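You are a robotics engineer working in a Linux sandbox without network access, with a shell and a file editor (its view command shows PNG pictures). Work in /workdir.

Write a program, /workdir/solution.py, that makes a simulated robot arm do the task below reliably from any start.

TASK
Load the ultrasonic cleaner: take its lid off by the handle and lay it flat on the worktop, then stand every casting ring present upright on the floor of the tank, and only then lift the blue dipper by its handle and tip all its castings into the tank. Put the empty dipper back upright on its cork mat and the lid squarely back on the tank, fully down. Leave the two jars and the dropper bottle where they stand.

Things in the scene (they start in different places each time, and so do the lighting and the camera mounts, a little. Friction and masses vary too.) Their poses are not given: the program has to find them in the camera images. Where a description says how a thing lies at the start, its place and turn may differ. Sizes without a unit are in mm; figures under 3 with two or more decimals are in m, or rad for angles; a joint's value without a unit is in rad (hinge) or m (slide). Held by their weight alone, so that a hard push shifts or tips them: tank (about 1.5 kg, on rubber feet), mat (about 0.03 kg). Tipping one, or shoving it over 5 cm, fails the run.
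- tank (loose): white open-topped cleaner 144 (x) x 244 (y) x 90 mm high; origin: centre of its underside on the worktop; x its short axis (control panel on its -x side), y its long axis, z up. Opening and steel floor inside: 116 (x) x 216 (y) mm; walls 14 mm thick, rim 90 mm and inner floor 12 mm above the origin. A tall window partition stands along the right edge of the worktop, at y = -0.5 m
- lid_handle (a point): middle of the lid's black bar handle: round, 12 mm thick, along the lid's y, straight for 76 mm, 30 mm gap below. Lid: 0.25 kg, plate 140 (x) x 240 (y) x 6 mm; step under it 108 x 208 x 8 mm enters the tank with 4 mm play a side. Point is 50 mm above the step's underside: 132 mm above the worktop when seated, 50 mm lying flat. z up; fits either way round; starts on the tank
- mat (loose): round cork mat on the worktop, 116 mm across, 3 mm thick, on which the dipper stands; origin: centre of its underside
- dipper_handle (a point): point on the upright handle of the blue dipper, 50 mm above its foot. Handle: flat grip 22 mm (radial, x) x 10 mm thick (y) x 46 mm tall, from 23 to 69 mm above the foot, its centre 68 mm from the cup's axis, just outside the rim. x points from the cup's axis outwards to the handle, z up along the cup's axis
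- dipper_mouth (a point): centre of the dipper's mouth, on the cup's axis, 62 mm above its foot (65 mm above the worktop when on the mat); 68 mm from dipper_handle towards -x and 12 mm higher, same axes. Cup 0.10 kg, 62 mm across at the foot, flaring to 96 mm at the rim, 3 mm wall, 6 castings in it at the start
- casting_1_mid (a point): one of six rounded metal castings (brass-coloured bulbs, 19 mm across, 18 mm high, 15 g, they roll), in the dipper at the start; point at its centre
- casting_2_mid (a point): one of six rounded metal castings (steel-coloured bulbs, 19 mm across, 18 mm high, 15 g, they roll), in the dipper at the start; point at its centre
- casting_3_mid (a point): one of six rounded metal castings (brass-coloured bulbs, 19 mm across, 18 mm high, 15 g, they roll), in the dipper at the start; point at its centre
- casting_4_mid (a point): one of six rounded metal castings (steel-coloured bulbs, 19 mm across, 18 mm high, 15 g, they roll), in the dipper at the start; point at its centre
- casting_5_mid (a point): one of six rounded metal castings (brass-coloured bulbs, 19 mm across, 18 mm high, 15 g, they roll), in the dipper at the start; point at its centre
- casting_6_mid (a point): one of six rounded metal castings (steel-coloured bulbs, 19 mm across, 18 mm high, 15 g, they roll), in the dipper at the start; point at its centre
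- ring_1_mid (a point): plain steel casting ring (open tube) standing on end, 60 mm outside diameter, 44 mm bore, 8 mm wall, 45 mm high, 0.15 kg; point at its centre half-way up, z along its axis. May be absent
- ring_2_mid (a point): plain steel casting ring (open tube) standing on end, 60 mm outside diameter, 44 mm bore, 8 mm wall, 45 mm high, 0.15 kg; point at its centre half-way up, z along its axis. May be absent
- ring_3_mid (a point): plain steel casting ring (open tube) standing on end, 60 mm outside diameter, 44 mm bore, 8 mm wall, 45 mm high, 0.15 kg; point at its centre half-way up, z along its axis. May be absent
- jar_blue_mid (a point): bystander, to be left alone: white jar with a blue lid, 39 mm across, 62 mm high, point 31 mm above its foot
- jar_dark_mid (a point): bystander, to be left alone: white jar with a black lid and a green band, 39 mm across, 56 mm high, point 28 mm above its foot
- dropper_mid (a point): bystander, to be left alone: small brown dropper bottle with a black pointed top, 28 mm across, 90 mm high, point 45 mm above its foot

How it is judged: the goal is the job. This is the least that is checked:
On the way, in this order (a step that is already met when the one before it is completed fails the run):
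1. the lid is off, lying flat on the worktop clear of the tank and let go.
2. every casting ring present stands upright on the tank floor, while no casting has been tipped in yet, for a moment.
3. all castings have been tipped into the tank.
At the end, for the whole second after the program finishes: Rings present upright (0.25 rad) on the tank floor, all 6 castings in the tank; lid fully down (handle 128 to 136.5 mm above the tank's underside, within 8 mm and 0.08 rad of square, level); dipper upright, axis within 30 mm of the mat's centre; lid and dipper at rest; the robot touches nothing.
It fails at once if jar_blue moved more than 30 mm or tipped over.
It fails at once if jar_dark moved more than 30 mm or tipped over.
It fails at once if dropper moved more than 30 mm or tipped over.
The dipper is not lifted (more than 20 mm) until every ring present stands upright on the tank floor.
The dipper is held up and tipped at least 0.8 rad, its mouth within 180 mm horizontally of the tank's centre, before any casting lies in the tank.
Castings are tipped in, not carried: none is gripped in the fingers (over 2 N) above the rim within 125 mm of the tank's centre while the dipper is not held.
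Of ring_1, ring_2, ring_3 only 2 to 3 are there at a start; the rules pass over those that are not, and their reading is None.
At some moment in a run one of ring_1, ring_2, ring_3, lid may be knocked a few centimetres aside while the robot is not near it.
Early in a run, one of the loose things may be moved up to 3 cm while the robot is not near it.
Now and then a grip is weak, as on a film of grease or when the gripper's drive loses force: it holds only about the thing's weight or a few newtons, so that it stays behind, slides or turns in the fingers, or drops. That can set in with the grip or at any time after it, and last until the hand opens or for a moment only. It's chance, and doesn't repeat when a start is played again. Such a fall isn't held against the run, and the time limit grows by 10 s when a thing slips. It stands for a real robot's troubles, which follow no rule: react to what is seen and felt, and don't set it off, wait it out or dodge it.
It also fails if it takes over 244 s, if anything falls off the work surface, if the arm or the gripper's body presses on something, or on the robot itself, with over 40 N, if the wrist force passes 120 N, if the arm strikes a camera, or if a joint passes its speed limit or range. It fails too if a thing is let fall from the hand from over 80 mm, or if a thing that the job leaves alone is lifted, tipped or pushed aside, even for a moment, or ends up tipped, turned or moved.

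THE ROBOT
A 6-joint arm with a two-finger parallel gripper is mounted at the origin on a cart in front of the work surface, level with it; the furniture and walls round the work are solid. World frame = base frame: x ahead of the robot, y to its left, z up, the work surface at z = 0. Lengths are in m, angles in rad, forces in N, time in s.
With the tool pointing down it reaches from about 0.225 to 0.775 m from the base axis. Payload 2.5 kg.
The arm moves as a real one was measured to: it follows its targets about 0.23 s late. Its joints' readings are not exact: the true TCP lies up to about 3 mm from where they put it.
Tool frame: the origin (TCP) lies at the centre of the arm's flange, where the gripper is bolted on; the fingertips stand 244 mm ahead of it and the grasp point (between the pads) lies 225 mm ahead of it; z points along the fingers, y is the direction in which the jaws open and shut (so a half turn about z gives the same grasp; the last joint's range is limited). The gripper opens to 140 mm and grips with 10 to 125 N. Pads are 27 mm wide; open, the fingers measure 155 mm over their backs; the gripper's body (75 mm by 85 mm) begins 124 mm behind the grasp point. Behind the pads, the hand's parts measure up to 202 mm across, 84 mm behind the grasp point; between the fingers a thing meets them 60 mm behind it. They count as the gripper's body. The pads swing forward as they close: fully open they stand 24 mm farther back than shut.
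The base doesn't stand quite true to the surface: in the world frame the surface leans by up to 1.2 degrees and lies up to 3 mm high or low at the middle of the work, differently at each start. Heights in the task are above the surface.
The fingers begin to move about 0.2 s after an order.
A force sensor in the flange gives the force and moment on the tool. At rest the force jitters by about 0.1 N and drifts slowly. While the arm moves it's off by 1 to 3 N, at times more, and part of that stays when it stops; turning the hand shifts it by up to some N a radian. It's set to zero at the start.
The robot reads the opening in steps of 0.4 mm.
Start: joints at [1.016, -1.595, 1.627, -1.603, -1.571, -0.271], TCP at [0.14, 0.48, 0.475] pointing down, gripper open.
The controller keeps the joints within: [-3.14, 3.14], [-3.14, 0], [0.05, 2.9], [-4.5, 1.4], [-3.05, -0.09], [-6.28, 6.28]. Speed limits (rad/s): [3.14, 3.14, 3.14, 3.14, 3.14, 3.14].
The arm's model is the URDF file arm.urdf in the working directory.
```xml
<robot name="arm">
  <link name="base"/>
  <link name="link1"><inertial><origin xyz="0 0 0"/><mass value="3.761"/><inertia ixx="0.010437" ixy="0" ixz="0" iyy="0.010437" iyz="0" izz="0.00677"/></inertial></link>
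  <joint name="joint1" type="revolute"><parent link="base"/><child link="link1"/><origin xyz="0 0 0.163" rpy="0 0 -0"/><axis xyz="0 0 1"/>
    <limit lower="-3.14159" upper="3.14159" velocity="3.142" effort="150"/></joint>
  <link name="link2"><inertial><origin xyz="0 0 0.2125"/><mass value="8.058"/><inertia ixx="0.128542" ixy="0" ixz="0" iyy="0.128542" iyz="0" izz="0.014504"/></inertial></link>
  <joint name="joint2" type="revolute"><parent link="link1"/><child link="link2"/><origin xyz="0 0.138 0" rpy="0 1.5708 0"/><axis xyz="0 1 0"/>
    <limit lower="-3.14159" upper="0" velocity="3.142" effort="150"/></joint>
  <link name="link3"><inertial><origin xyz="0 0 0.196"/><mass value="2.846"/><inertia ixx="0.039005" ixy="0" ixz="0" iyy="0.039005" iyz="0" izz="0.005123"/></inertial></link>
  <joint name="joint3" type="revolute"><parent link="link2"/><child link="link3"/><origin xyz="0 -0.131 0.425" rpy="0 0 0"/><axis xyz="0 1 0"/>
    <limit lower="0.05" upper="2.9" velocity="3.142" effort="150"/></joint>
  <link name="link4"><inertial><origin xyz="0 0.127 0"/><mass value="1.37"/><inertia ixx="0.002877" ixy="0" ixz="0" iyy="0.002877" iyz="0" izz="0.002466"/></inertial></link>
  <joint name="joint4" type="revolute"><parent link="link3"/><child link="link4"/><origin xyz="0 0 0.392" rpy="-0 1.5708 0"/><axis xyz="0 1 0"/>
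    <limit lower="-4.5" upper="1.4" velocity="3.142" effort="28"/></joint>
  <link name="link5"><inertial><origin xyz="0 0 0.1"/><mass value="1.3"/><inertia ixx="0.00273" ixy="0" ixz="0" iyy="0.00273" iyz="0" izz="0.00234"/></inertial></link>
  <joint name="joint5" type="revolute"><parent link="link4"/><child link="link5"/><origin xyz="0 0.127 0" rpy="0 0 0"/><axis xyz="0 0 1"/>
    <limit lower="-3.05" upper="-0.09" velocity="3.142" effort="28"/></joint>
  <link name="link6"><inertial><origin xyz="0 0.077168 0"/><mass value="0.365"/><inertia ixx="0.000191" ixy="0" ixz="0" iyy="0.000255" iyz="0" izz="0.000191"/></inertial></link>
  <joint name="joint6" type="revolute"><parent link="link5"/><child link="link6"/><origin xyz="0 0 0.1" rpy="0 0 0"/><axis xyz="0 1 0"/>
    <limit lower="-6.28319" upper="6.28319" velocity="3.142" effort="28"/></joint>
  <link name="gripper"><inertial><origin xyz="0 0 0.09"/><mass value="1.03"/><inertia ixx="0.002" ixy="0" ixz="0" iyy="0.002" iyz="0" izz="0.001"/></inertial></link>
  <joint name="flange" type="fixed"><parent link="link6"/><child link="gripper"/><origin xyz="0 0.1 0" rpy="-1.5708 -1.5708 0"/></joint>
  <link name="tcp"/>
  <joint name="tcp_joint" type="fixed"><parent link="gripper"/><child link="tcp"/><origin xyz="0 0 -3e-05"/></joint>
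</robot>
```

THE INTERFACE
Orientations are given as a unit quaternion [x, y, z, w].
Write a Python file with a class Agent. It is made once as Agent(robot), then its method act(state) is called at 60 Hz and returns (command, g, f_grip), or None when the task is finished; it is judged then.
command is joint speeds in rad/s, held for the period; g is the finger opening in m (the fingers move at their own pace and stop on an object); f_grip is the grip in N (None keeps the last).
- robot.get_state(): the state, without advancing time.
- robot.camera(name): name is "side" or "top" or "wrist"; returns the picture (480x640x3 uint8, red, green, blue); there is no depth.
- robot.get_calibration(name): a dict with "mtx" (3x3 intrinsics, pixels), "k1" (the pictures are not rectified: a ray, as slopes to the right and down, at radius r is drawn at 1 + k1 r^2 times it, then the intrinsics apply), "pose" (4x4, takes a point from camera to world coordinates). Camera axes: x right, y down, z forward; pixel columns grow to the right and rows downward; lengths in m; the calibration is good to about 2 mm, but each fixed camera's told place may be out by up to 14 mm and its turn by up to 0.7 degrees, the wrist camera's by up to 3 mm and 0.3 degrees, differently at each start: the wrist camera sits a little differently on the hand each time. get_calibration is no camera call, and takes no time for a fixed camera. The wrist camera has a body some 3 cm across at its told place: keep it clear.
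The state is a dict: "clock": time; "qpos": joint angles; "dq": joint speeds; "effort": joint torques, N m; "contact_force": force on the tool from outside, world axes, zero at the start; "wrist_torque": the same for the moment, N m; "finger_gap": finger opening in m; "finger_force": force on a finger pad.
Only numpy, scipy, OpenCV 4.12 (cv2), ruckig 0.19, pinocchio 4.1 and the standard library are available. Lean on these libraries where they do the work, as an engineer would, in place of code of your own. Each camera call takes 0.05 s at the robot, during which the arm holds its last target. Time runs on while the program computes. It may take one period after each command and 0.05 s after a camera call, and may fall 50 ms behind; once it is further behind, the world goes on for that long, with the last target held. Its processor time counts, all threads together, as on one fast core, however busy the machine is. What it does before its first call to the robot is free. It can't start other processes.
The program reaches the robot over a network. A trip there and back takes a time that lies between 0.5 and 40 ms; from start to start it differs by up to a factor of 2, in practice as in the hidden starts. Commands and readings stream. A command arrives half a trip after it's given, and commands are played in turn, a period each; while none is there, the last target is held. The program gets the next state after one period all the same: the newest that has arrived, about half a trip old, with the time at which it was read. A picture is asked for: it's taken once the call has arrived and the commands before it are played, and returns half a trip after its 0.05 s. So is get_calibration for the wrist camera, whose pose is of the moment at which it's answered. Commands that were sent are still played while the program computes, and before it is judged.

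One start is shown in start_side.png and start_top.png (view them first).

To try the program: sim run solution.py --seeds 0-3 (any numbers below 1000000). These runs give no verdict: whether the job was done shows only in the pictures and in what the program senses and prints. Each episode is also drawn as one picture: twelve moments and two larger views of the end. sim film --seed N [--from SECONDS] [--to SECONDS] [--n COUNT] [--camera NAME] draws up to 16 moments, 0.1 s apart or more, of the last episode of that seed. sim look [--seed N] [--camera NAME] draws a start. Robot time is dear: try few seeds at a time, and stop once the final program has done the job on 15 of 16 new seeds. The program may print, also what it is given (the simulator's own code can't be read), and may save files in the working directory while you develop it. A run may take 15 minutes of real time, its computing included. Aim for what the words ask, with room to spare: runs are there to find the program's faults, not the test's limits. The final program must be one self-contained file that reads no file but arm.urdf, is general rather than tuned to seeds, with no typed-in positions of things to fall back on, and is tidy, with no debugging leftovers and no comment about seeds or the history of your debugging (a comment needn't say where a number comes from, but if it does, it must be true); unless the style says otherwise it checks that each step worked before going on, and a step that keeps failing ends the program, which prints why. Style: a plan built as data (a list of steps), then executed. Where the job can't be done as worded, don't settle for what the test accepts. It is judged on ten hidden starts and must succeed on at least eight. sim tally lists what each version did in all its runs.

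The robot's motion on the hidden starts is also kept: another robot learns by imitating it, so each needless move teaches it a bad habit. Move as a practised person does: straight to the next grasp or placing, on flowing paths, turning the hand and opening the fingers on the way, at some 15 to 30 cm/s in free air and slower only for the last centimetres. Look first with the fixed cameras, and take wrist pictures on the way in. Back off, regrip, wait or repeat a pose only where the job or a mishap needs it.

View /workdir/start_side.png

View /workdir/start_top.png

```bash
cd /workdir; ls -la; sim --help; sim run --help; sim look --help; sim film --help; nproc; python -V; cat arm.urdf | head -5
```

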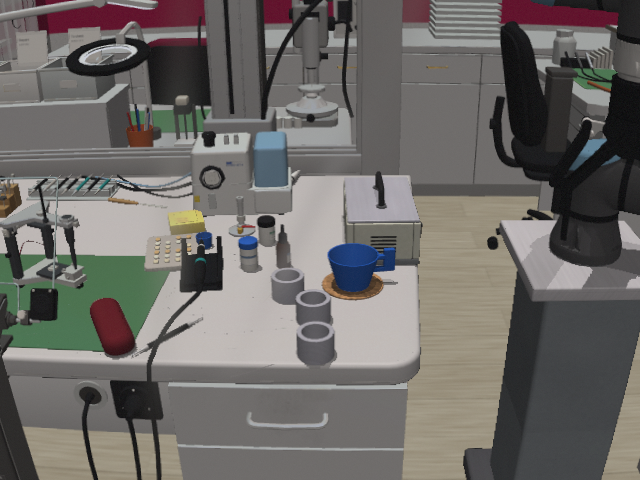

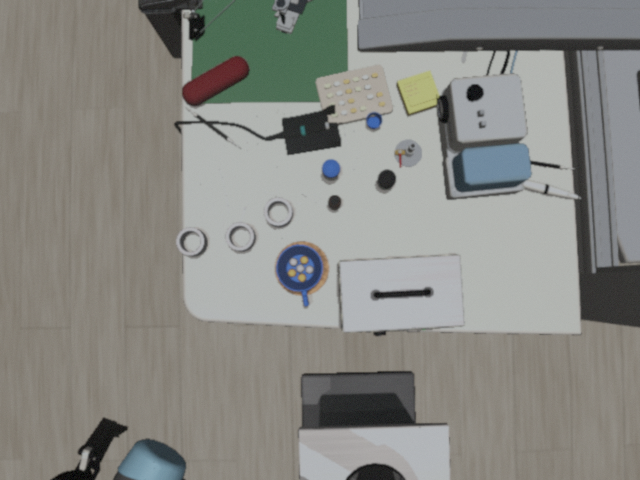

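```text
total 800
drwxr-xr-x  3 agent agent   4096 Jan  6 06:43 .
drwxr-xr-x 23 root  root    4096 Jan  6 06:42 ..
-rw-r--r--  1 agent agent   2853 Jan  1  1970 arm.urdf
drwxr-xr-x  2 agent agent   4096 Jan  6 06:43 pics
-rw-r--r--  1 agent agent 400379 Jan  1  1970 start_side.png
-rw-r--r--  1 agent agent 399653 Jan  1  1970 start_top.png
usage: sim [-h] {run,look,film,tally} ...

positional arguments:
  {run,look,film,tally}

options:
  -h, --help            show this help message and exit
usage: sim run [-h] [--seeds SEEDS] [--film] program

positional arguments:
  program

options:
  -h, --help     show this help message and exit
  --seeds SEEDS
  --film
usage: sim look [-h] [--seed SEED] [--camera CAMERA]

options:
  -h, --help       show this help message and exit
  --seed SEED
  --camera CAMERA
usage: sim film [-h] [--seed SEED] [--from START] [--to STOP] [--n N]
                [--camera CAMERA]

options:
  -h, --help       show this help message and exit
  --seed SEED
  --from START
  --to STOP
  --n N
  --camera CAMERA
4
Python 3.13.15
<robot name="arm">
  <link name="base"/>
  <link name="link1"><inertial><origin xyz="0 0 0"/><mass value="3.761"/><inertia ixx="0.010437" ixy="0" ixz="0" iyy="0.010437" iyz="0" izz="0.00677"/></inertial></link>
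  <joint name="joint1" type="revolute"><parent link="base"/><child link="link1"/><origin xyz="0 0 0.163" rpy="0 0 -0"/><axis xyz="0 0 1"/>
    <limit lower="-3.14159" upper="3.14159" velocity="3.142" effort="150"/></joint>
```

```bash
cd /workdir; for s in 0 1 2 3 4 5 6 7; do sim look --seed $s --camera top; done; sim look --seed 0 --camera wrist; sim look --seed 0; ls pics; sim tally
```

```text
picture: /workdir/pics/look_1.png
picture: /workdir/pics/look_2.png
picture: /workdir/pics/look_3.png
picture: /workdir/pics/look_4.png
picture: /workdir/pics/look_5.png
picture: /workdir/pics/look_6.png
picture: /workdir/pics/look_7.png
picture: /workdir/pics/look_8.png
picture: /workdir/pics/look_9.png
picture: /workdir/pics/look_10.png
look_1.png
look_10.png
look_2.png
look_3.png
look_4.png
look_5.png
look_6.png
look_7.png
look_8.png
look_9.png
no runs yet
```

```bash
cd /workdir; python -c "
import cv2,numpy as np
I=[cv2.imread(f'pics/look_{i}.png') for i in range(1,11)]
print([i.shape for i in I])
I=[i[:400,100:620] for i in I[:8]]
cv2.imwrite('m.png',np.vstack([np.hstack(I[:3]),np.hstack(I[3:6]),np.hstack(I[6:8]+[I[0]*0])]))"
```

View /workdir/m.png

View /workdir/pics/look_9.png

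View /workdir/pics/look_10.png

```text
[(480, 640, 3), (480, 640, 3), (480, 640, 3), (480, 640, 3), (480, 640, 3), (480, 640, 3), (480, 640, 3), (480, 640, 3), (480, 640, 3), (480, 640, 3)]
```

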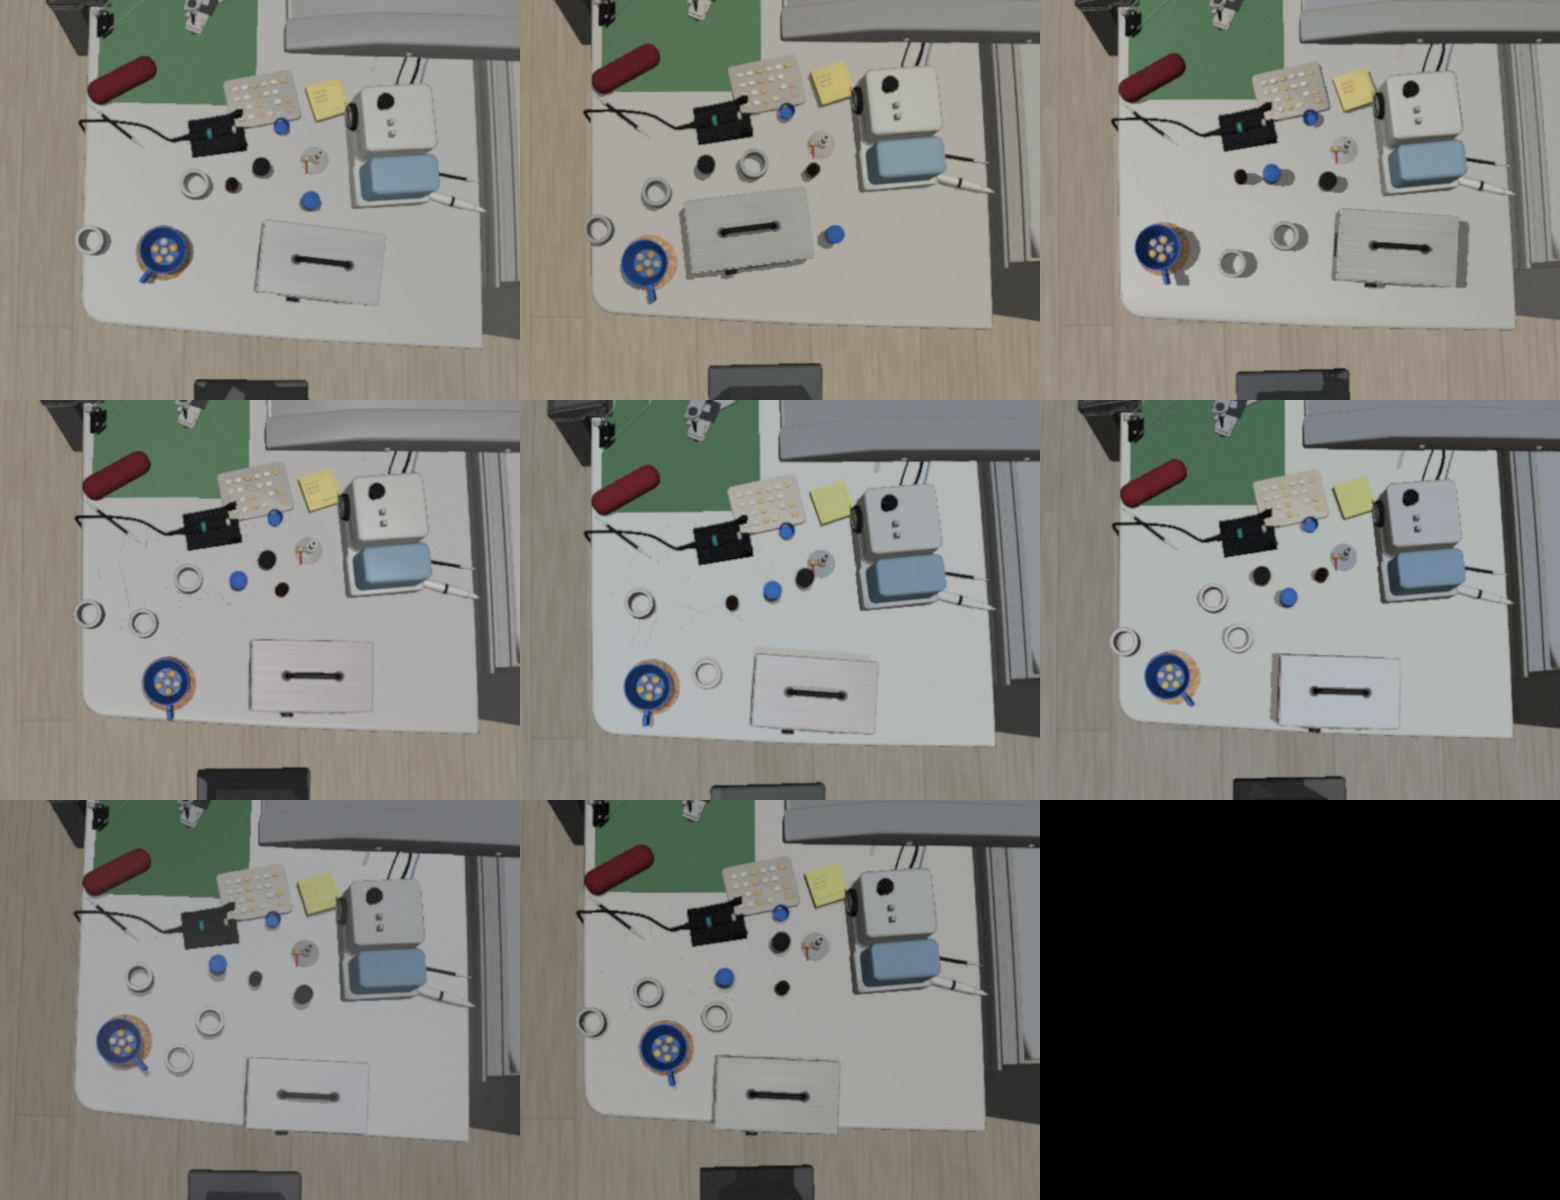

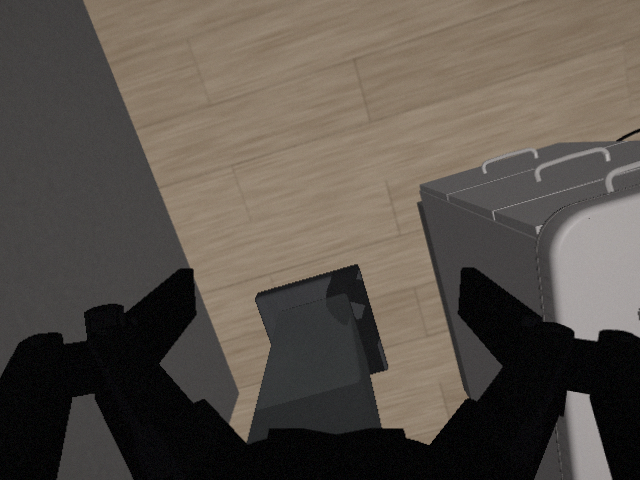

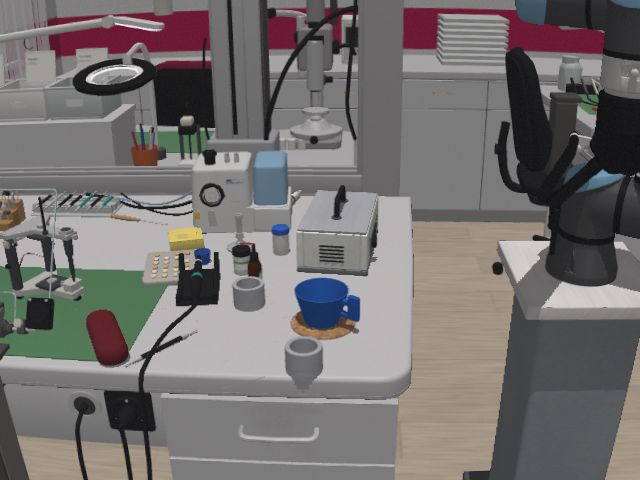

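```bash
cd /workdir; mkdir -p data; cat > probe.py <<'E'
import numpy as np, pickle, time, os
class Agent:
    def __init__(s, r):
        d={}
        for n in ('top','side','wrist'):
            d[n]=(r.camera(n), r.get_calibration(n))
        d['state']=r.get_state()
        k=len([f for f in os.listdir('data') if f.startswith('s_')])
        import hashlib
        h=hashlib.md5(d['top'][1]['pose'].tobytes() if hasattr(d['top'][1]['pose'],'tobytes') else str(d['top'][1]['pose']).encode()).hexdigest()[:6]
        pickle.dump(d,open(f'data/s_{h}.pkl','wb'))
        print('saved',h, os.getcwd())
        np.set_printoptions(precision=4,suppress=True)
        if k==0:
            for n in ('top','side','wrist'): print(n,d[n][1])
            print(d['state'])
    def act(s,st): return None
E
time sim run probe.py --seeds 0-0; ls data
```

```text
seed 0: ran (1.46 s)
  peaks (forces smoothed over 0.04 s; joint_speed as a share of its limit): {'wrist_N': 0.02, 'joint_speed': 0.0}
  printed:
    saved 67cf8a /workdir
    top {'mtx': array([[672.7368,   0.    , 314.0497],
           [  0.    , 672.7368, 227.464 ],
           [  0.    ,   0.    ,   1.    ]]), 'k1': -0.1293237063673329, 'pose': array([[-0.003 , -0.9962,  0.0871,  0.4676],
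           [-0.9999,  0.0039,  0.0097,  0.1068],
           [-0.01  , -0.0871, -0.9961,  1.4181],
           [ 0.    ,  0.    ,  0.    ,  1.    ]])}
    side {'mtx': array([[700.695 ,   0.    , 309.9135],
           [  0.    , 700.695 , 235.5722],
           [  0.    ,   0.    ,   1.    ]]), 'k1': -0.20539891034425495, 'pose': array([[-0.9978, -0.0199,  0.063 ,  0.4767],
           [-0.0656,  0.4041, -0.9124,  1.3074],
           [-0.0073, -0.9145, -0.4045,  0.6354],
           [ 0.    ,  0.    ,  0.    ,  1.    ]])}
    wrist {'mtx': array([[394.4728,   0.    , 321.5908],
           [  0.    , 394.4728, 237.7178],
           [  0.    ,   0.    ,   1.    ]]), 'k1': 0.022151830390773845, 'pose': array([[ 0.96  , -0.2737, -0.0592,  0.1572],
           [-0.28  , -0.9381, -0.2038,  0.5477],
           [ 0.0003,  0.2123, -0.9772,  0.4552],
           [ 0.    ,  0.    ,  0.    ,  1.    ]])}
    {'clock': 0.1583, 'qpos': array([ 1.0157, -1.5945,  1.6272, -1.6035, -1.5708, -0.2713]), 'dq': array([ 0.0012, -0.001 , -0.001 ,  0.0006, -0.0012,  0.0006]), 'effort': array([  0.0384, -22.8652, -23.6813,  -2.6254,   0.0069,  -0.0192]), 'contact_force': array([-0.1459,  0.1123, -0.1399]), 'wrist_torque': array([-0.0002,  0.0016,  0.0001]), 'finger_force': 0.0, 'finger_gap': 0.140049}
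1 run
s_67cf8a.pkl

real	0m27.581s
user	0m0.066s
sys	0m0.005s
```

```bash
cd /workdir; time sim run probe.py --seeds 1-23 > probe.log; grep -E "seed|saved" probe.log | paste - - ; ls pics
```

```text
seed 1: ran (1.46 s)	    saved a6af4f /workdir
seed 2: ran (1.46 s)	    saved ae3bc2 /workdir
seed 3: ran (1.46 s)	    saved 386274 /workdir
seed 4: ran (1.46 s)	    saved b241ac /workdir
seed 5: ran (1.46 s)	    saved aa00cb /workdir
seed 6: ran (1.46 s)	    saved c8eead /workdir
seed 7: ran (1.46 s)	    saved f2aa50 /workdir
seed 8: ran (1.46 s)	    saved 640a8f /workdir
seed 9: ran (1.46 s)	    saved 65be7e /workdir
seed 10: ran (1.46 s)	    saved 200df6 /workdir
seed 11: ran (1.46 s)	    saved 2310e2 /workdir
seed 12: ran (1.46 s)	    saved a7d157 /workdir
seed 13: ran (1.46 s)	    saved c01ad8 /workdir
seed 14: ran (1.46 s)	    saved 43bcb6 /workdir
seed 15: ran (1.46 s)	    saved 4995aa /workdir
seed 16: ran (1.46 s)	    saved 1ca486 /workdir
seed 17: ran (1.46 s)	    saved a9741d /workdir
seed 18: ran (1.46 s)	    saved f42fcd /workdir
seed 19: ran (1.46 s)	    saved e0a7d9 /workdir
seed 20: ran (1.46 s)	    saved e2c22e /workdir
seed 21: ran (1.46 s)	    saved 00e74a /workdir
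seed 22: ran (1.46 s)	    saved efabf9 /workdir
seed 23: ran (1.46 s)	    saved 583e43 /workdir
look_1.png
look_10.png
look_2.png
look_3.png
look_4.png
look_5.png
look_6.png
look_7.png
look_8.png
look_9.png

real	1m38.872s
user	0m0.054s
sys	0m0.008s
```

```bash
cd /workdir; mv data/s_67cf8a.pkl data/s0.pkl; grep -E "seed|saved" probe.log | paste - - | awk '{gsub(":","",$2); print "mv data/s_"$7".pkl data/s"$2".pkl"}' | sh
cat > util.py <<'E'
import pickle,numpy as np,cv2
def load(s): return pickle.load(open(f'data/s{s}.pkl','rb'))
def proj(c,P):
    T=np.array(c['pose']);K=np.array(c['mtx'])
    p=(P-T[:3,3])@T[:3,:3]
    n=p[...,:2]/p[...,2:]
    n=n*(1+c['k1']*(n**2).sum(-1,keepdims=True))
    return n*K[0,0]+K[:2,2]
def ortho(img,c,z,x0=0.2,x1=0.85,y0=-0.55,y1=0.45,res=0.001,grid=True):
    xs=np.arange(x1,x0,-res);ys=np.arange(y1,y0,-res)
    X,Y=np.meshgrid(xs,ys,indexing='ij')
    uv=proj(c,np.stack([X,Y,X*0+z],-1)).astype('f4')
    o=cv2.remap(img,uv[...,0],uv[...,1],cv2.INTER_CUBIC)[...,::-1].copy()
    if grid:
      for x in np.arange(0,1,.1):
        r=int(round((x1-x)/res));cv2.line(o,(0,r),(o.shape[1],r),(0,0,255),1);cv2.putText(o,f'{x:.1f}',(0,r),0,.4,(0,0,255))
      for y in np.arange(-.6,.6,.1):
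        r=int(round((y1-y)/res));cv2.line(o,(r,0),(r,o.shape[0]),(0,0,255),1);cv2.putText(o,f'{y:.1f}',(r,12),0,.4,(0,0,255))
    return o
E
python -c "
from util import *
o=[ortho(*load(s)['top'],0,res=0.002) for s in range(8,24)]
cv2.imwrite('m.png',np.vstack([np.hstack(o[i:i+4]) for i in range(0,16,4)]))
cv2.imwrite('m2.png',ortho(*load(1)['top'],0,res=0.0007))
o=[load(s)['side'][0][130:400,130:470,::-1] for s in range(0,24)]
cv2.imwrite('m3.png',np.vstack([np.hstack(o[i:i+6]) for i in range(0,24,6)]))
np.set_printoptions(precision=3,suppress=True)
for s in range(24):
  d=load(s);print([ (d[n][1]['pose'][:3,3],round(d[n][1]['mtx'][0,0]),round(d[n][1]['k1'],2)) for n in ('top','side','wrist')])
"
```

View /workdir/m.png

View /workdir/m2.png

View /workdir/m3.png

```text
[(array([0.468, 0.107, 1.418]), 673, -0.13), (array([0.477, 1.307, 0.635]), 701, -0.21), (array([0.157, 0.548, 0.455]), 394, 0.02)]
[(array([0.48 , 0.116, 1.406]), 673, -0.13), (array([0.505, 1.319, 0.643]), 701, -0.21), (array([0.157, 0.548, 0.455]), 394, 0.02)]
[(array([0.445, 0.084, 1.441]), 673, -0.13), (array([0.499, 1.309, 0.656]), 701, -0.21), (array([0.157, 0.548, 0.455]), 394, 0.02)]
[(array([0.436, 0.095, 1.431]), 673, -0.13), (array([0.463, 1.316, 0.641]), 701, -0.21), (array([0.157, 0.548, 0.455]), 394, 0.02)]
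[(array([0.477, 0.117, 1.402]), 673, -0.13), (array([0.491, 1.319, 0.644]), 701, -0.21), (array([0.157, 0.548, 0.455]), 394, 0.02)]
[(array([0.438, 0.086, 1.429]), 673, -0.13), (array([0.501, 1.297, 0.653]), 701, -0.21), (array([0.157, 0.548, 0.455]), 394, 0.02)]
[(array([0.462, 0.089, 1.441]), 673, -0.13), (array([0.485, 1.315, 0.658]), 701, -0.21), (array([0.157, 0.548, 0.455]), 394, 0.02)]
[(array([0.443, 0.097, 1.404]), 673, -0.13), (array([0.47 , 1.29 , 0.638]), 701, -0.21), (array([0.157, 0.548, 0.455]), 394, 0.02)]
[(array([0.446, 0.116, 1.43 ]), 673, -0.13), (array([0.507, 1.319, 0.64 ]), 701, -0.21), (array([0.157, 0.548, 0.455]), 394, 0.02)]
[(array([0.46 , 0.121, 1.433]), 673, -0.13), (array([0.502, 1.302, 0.615]), 701, -0.21), (array([0.157, 0.548, 0.455]), 394, 0.02)]
[(array([0.471, 0.091, 1.439]), 673, -0.13), (array([0.499, 1.337, 0.636]), 701, -0.21), (array([0.157, 0.548, 0.455]), 394, 0.02)]
[(array([0.423, 0.118, 1.402]), 673, -0.13), (array([0.48 , 1.315, 0.622]), 701, -0.21), (array([0.157, 0.548, 0.455]), 394, 0.02)]
[(array([0.419, 0.118, 1.434]), 673, -0.13), (array([0.488, 1.314, 0.634]), 701, -0.21), (array([0.157, 0.548, 0.455]), 394, 0.02)]
[(array([0.478, 0.092, 1.419]), 673, -0.13), (array([0.511, 1.293, 0.639]), 701, -0.21), (array([0.157, 0.548, 0.455]), 394, 0.02)]
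[(array([0.423, 0.124, 1.405]), 673, -0.13), (array([0.503, 1.334, 0.615]), 701, -0.21), (array([0.157, 0.548, 0.455]), 394, 0.02)]
[(array([0.441, 0.073, 1.404]), 673, -0.13), (array([0.506, 1.292, 0.654]), 701, -0.21), (array([0.157, 0.548, 0.455]), 394, 0.02)]
[(array([0.434, 0.118, 1.441]), 673, -0.13), (array([0.512, 1.308, 0.636]), 701, -0.21), (array([0.157, 0.548, 0.455]), 394, 0.02)]
[(array([0.448, 0.1  , 1.402]), 673, -0.13), (array([0.479, 1.285, 0.664]), 701, -0.21), (array([0.157, 0.548, 0.455]), 394, 0.02)]
[(array([0.411, 0.093, 1.423]), 673, -0.13), (array([0.468, 1.314, 0.661]), 701, -0.21), (array([0.157, 0.548, 0.455]), 394, 0.02)]
[(array([0.431, 0.092, 1.429]), 673, -0.13), (array([0.48 , 1.324, 0.637]), 701, -0.21), (array([0.157, 0.548, 0.455]), 394, 0.02)]
[(array([0.451, 0.135, 1.437]), 673, -0.13), (array([0.488, 1.31 , 0.638]), 701, -0.21), (array([0.157, 0.548, 0.455]), 394, 0.02)]
[(array([0.486, 0.114, 1.452]), 673, -0.13), (array([0.501, 1.332, 0.6  ]), 701, -0.21), (array([0.157, 0.548, 0.455]), 394, 0.02)]
[(array([0.47 , 0.108, 1.443]), 673, -0.13), (array([0.486, 1.297, 0.629]), 701, -0.21), (array([0.157, 0.548, 0.455]), 394, 0.02)]
[(array([0.433, 0.121, 1.436]), 673, -0.13), (array([0.483, 1.316, 0.622]), 701, -0.21), (array([0.157, 0.548, 0.455]), 394, 0.02)]
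```

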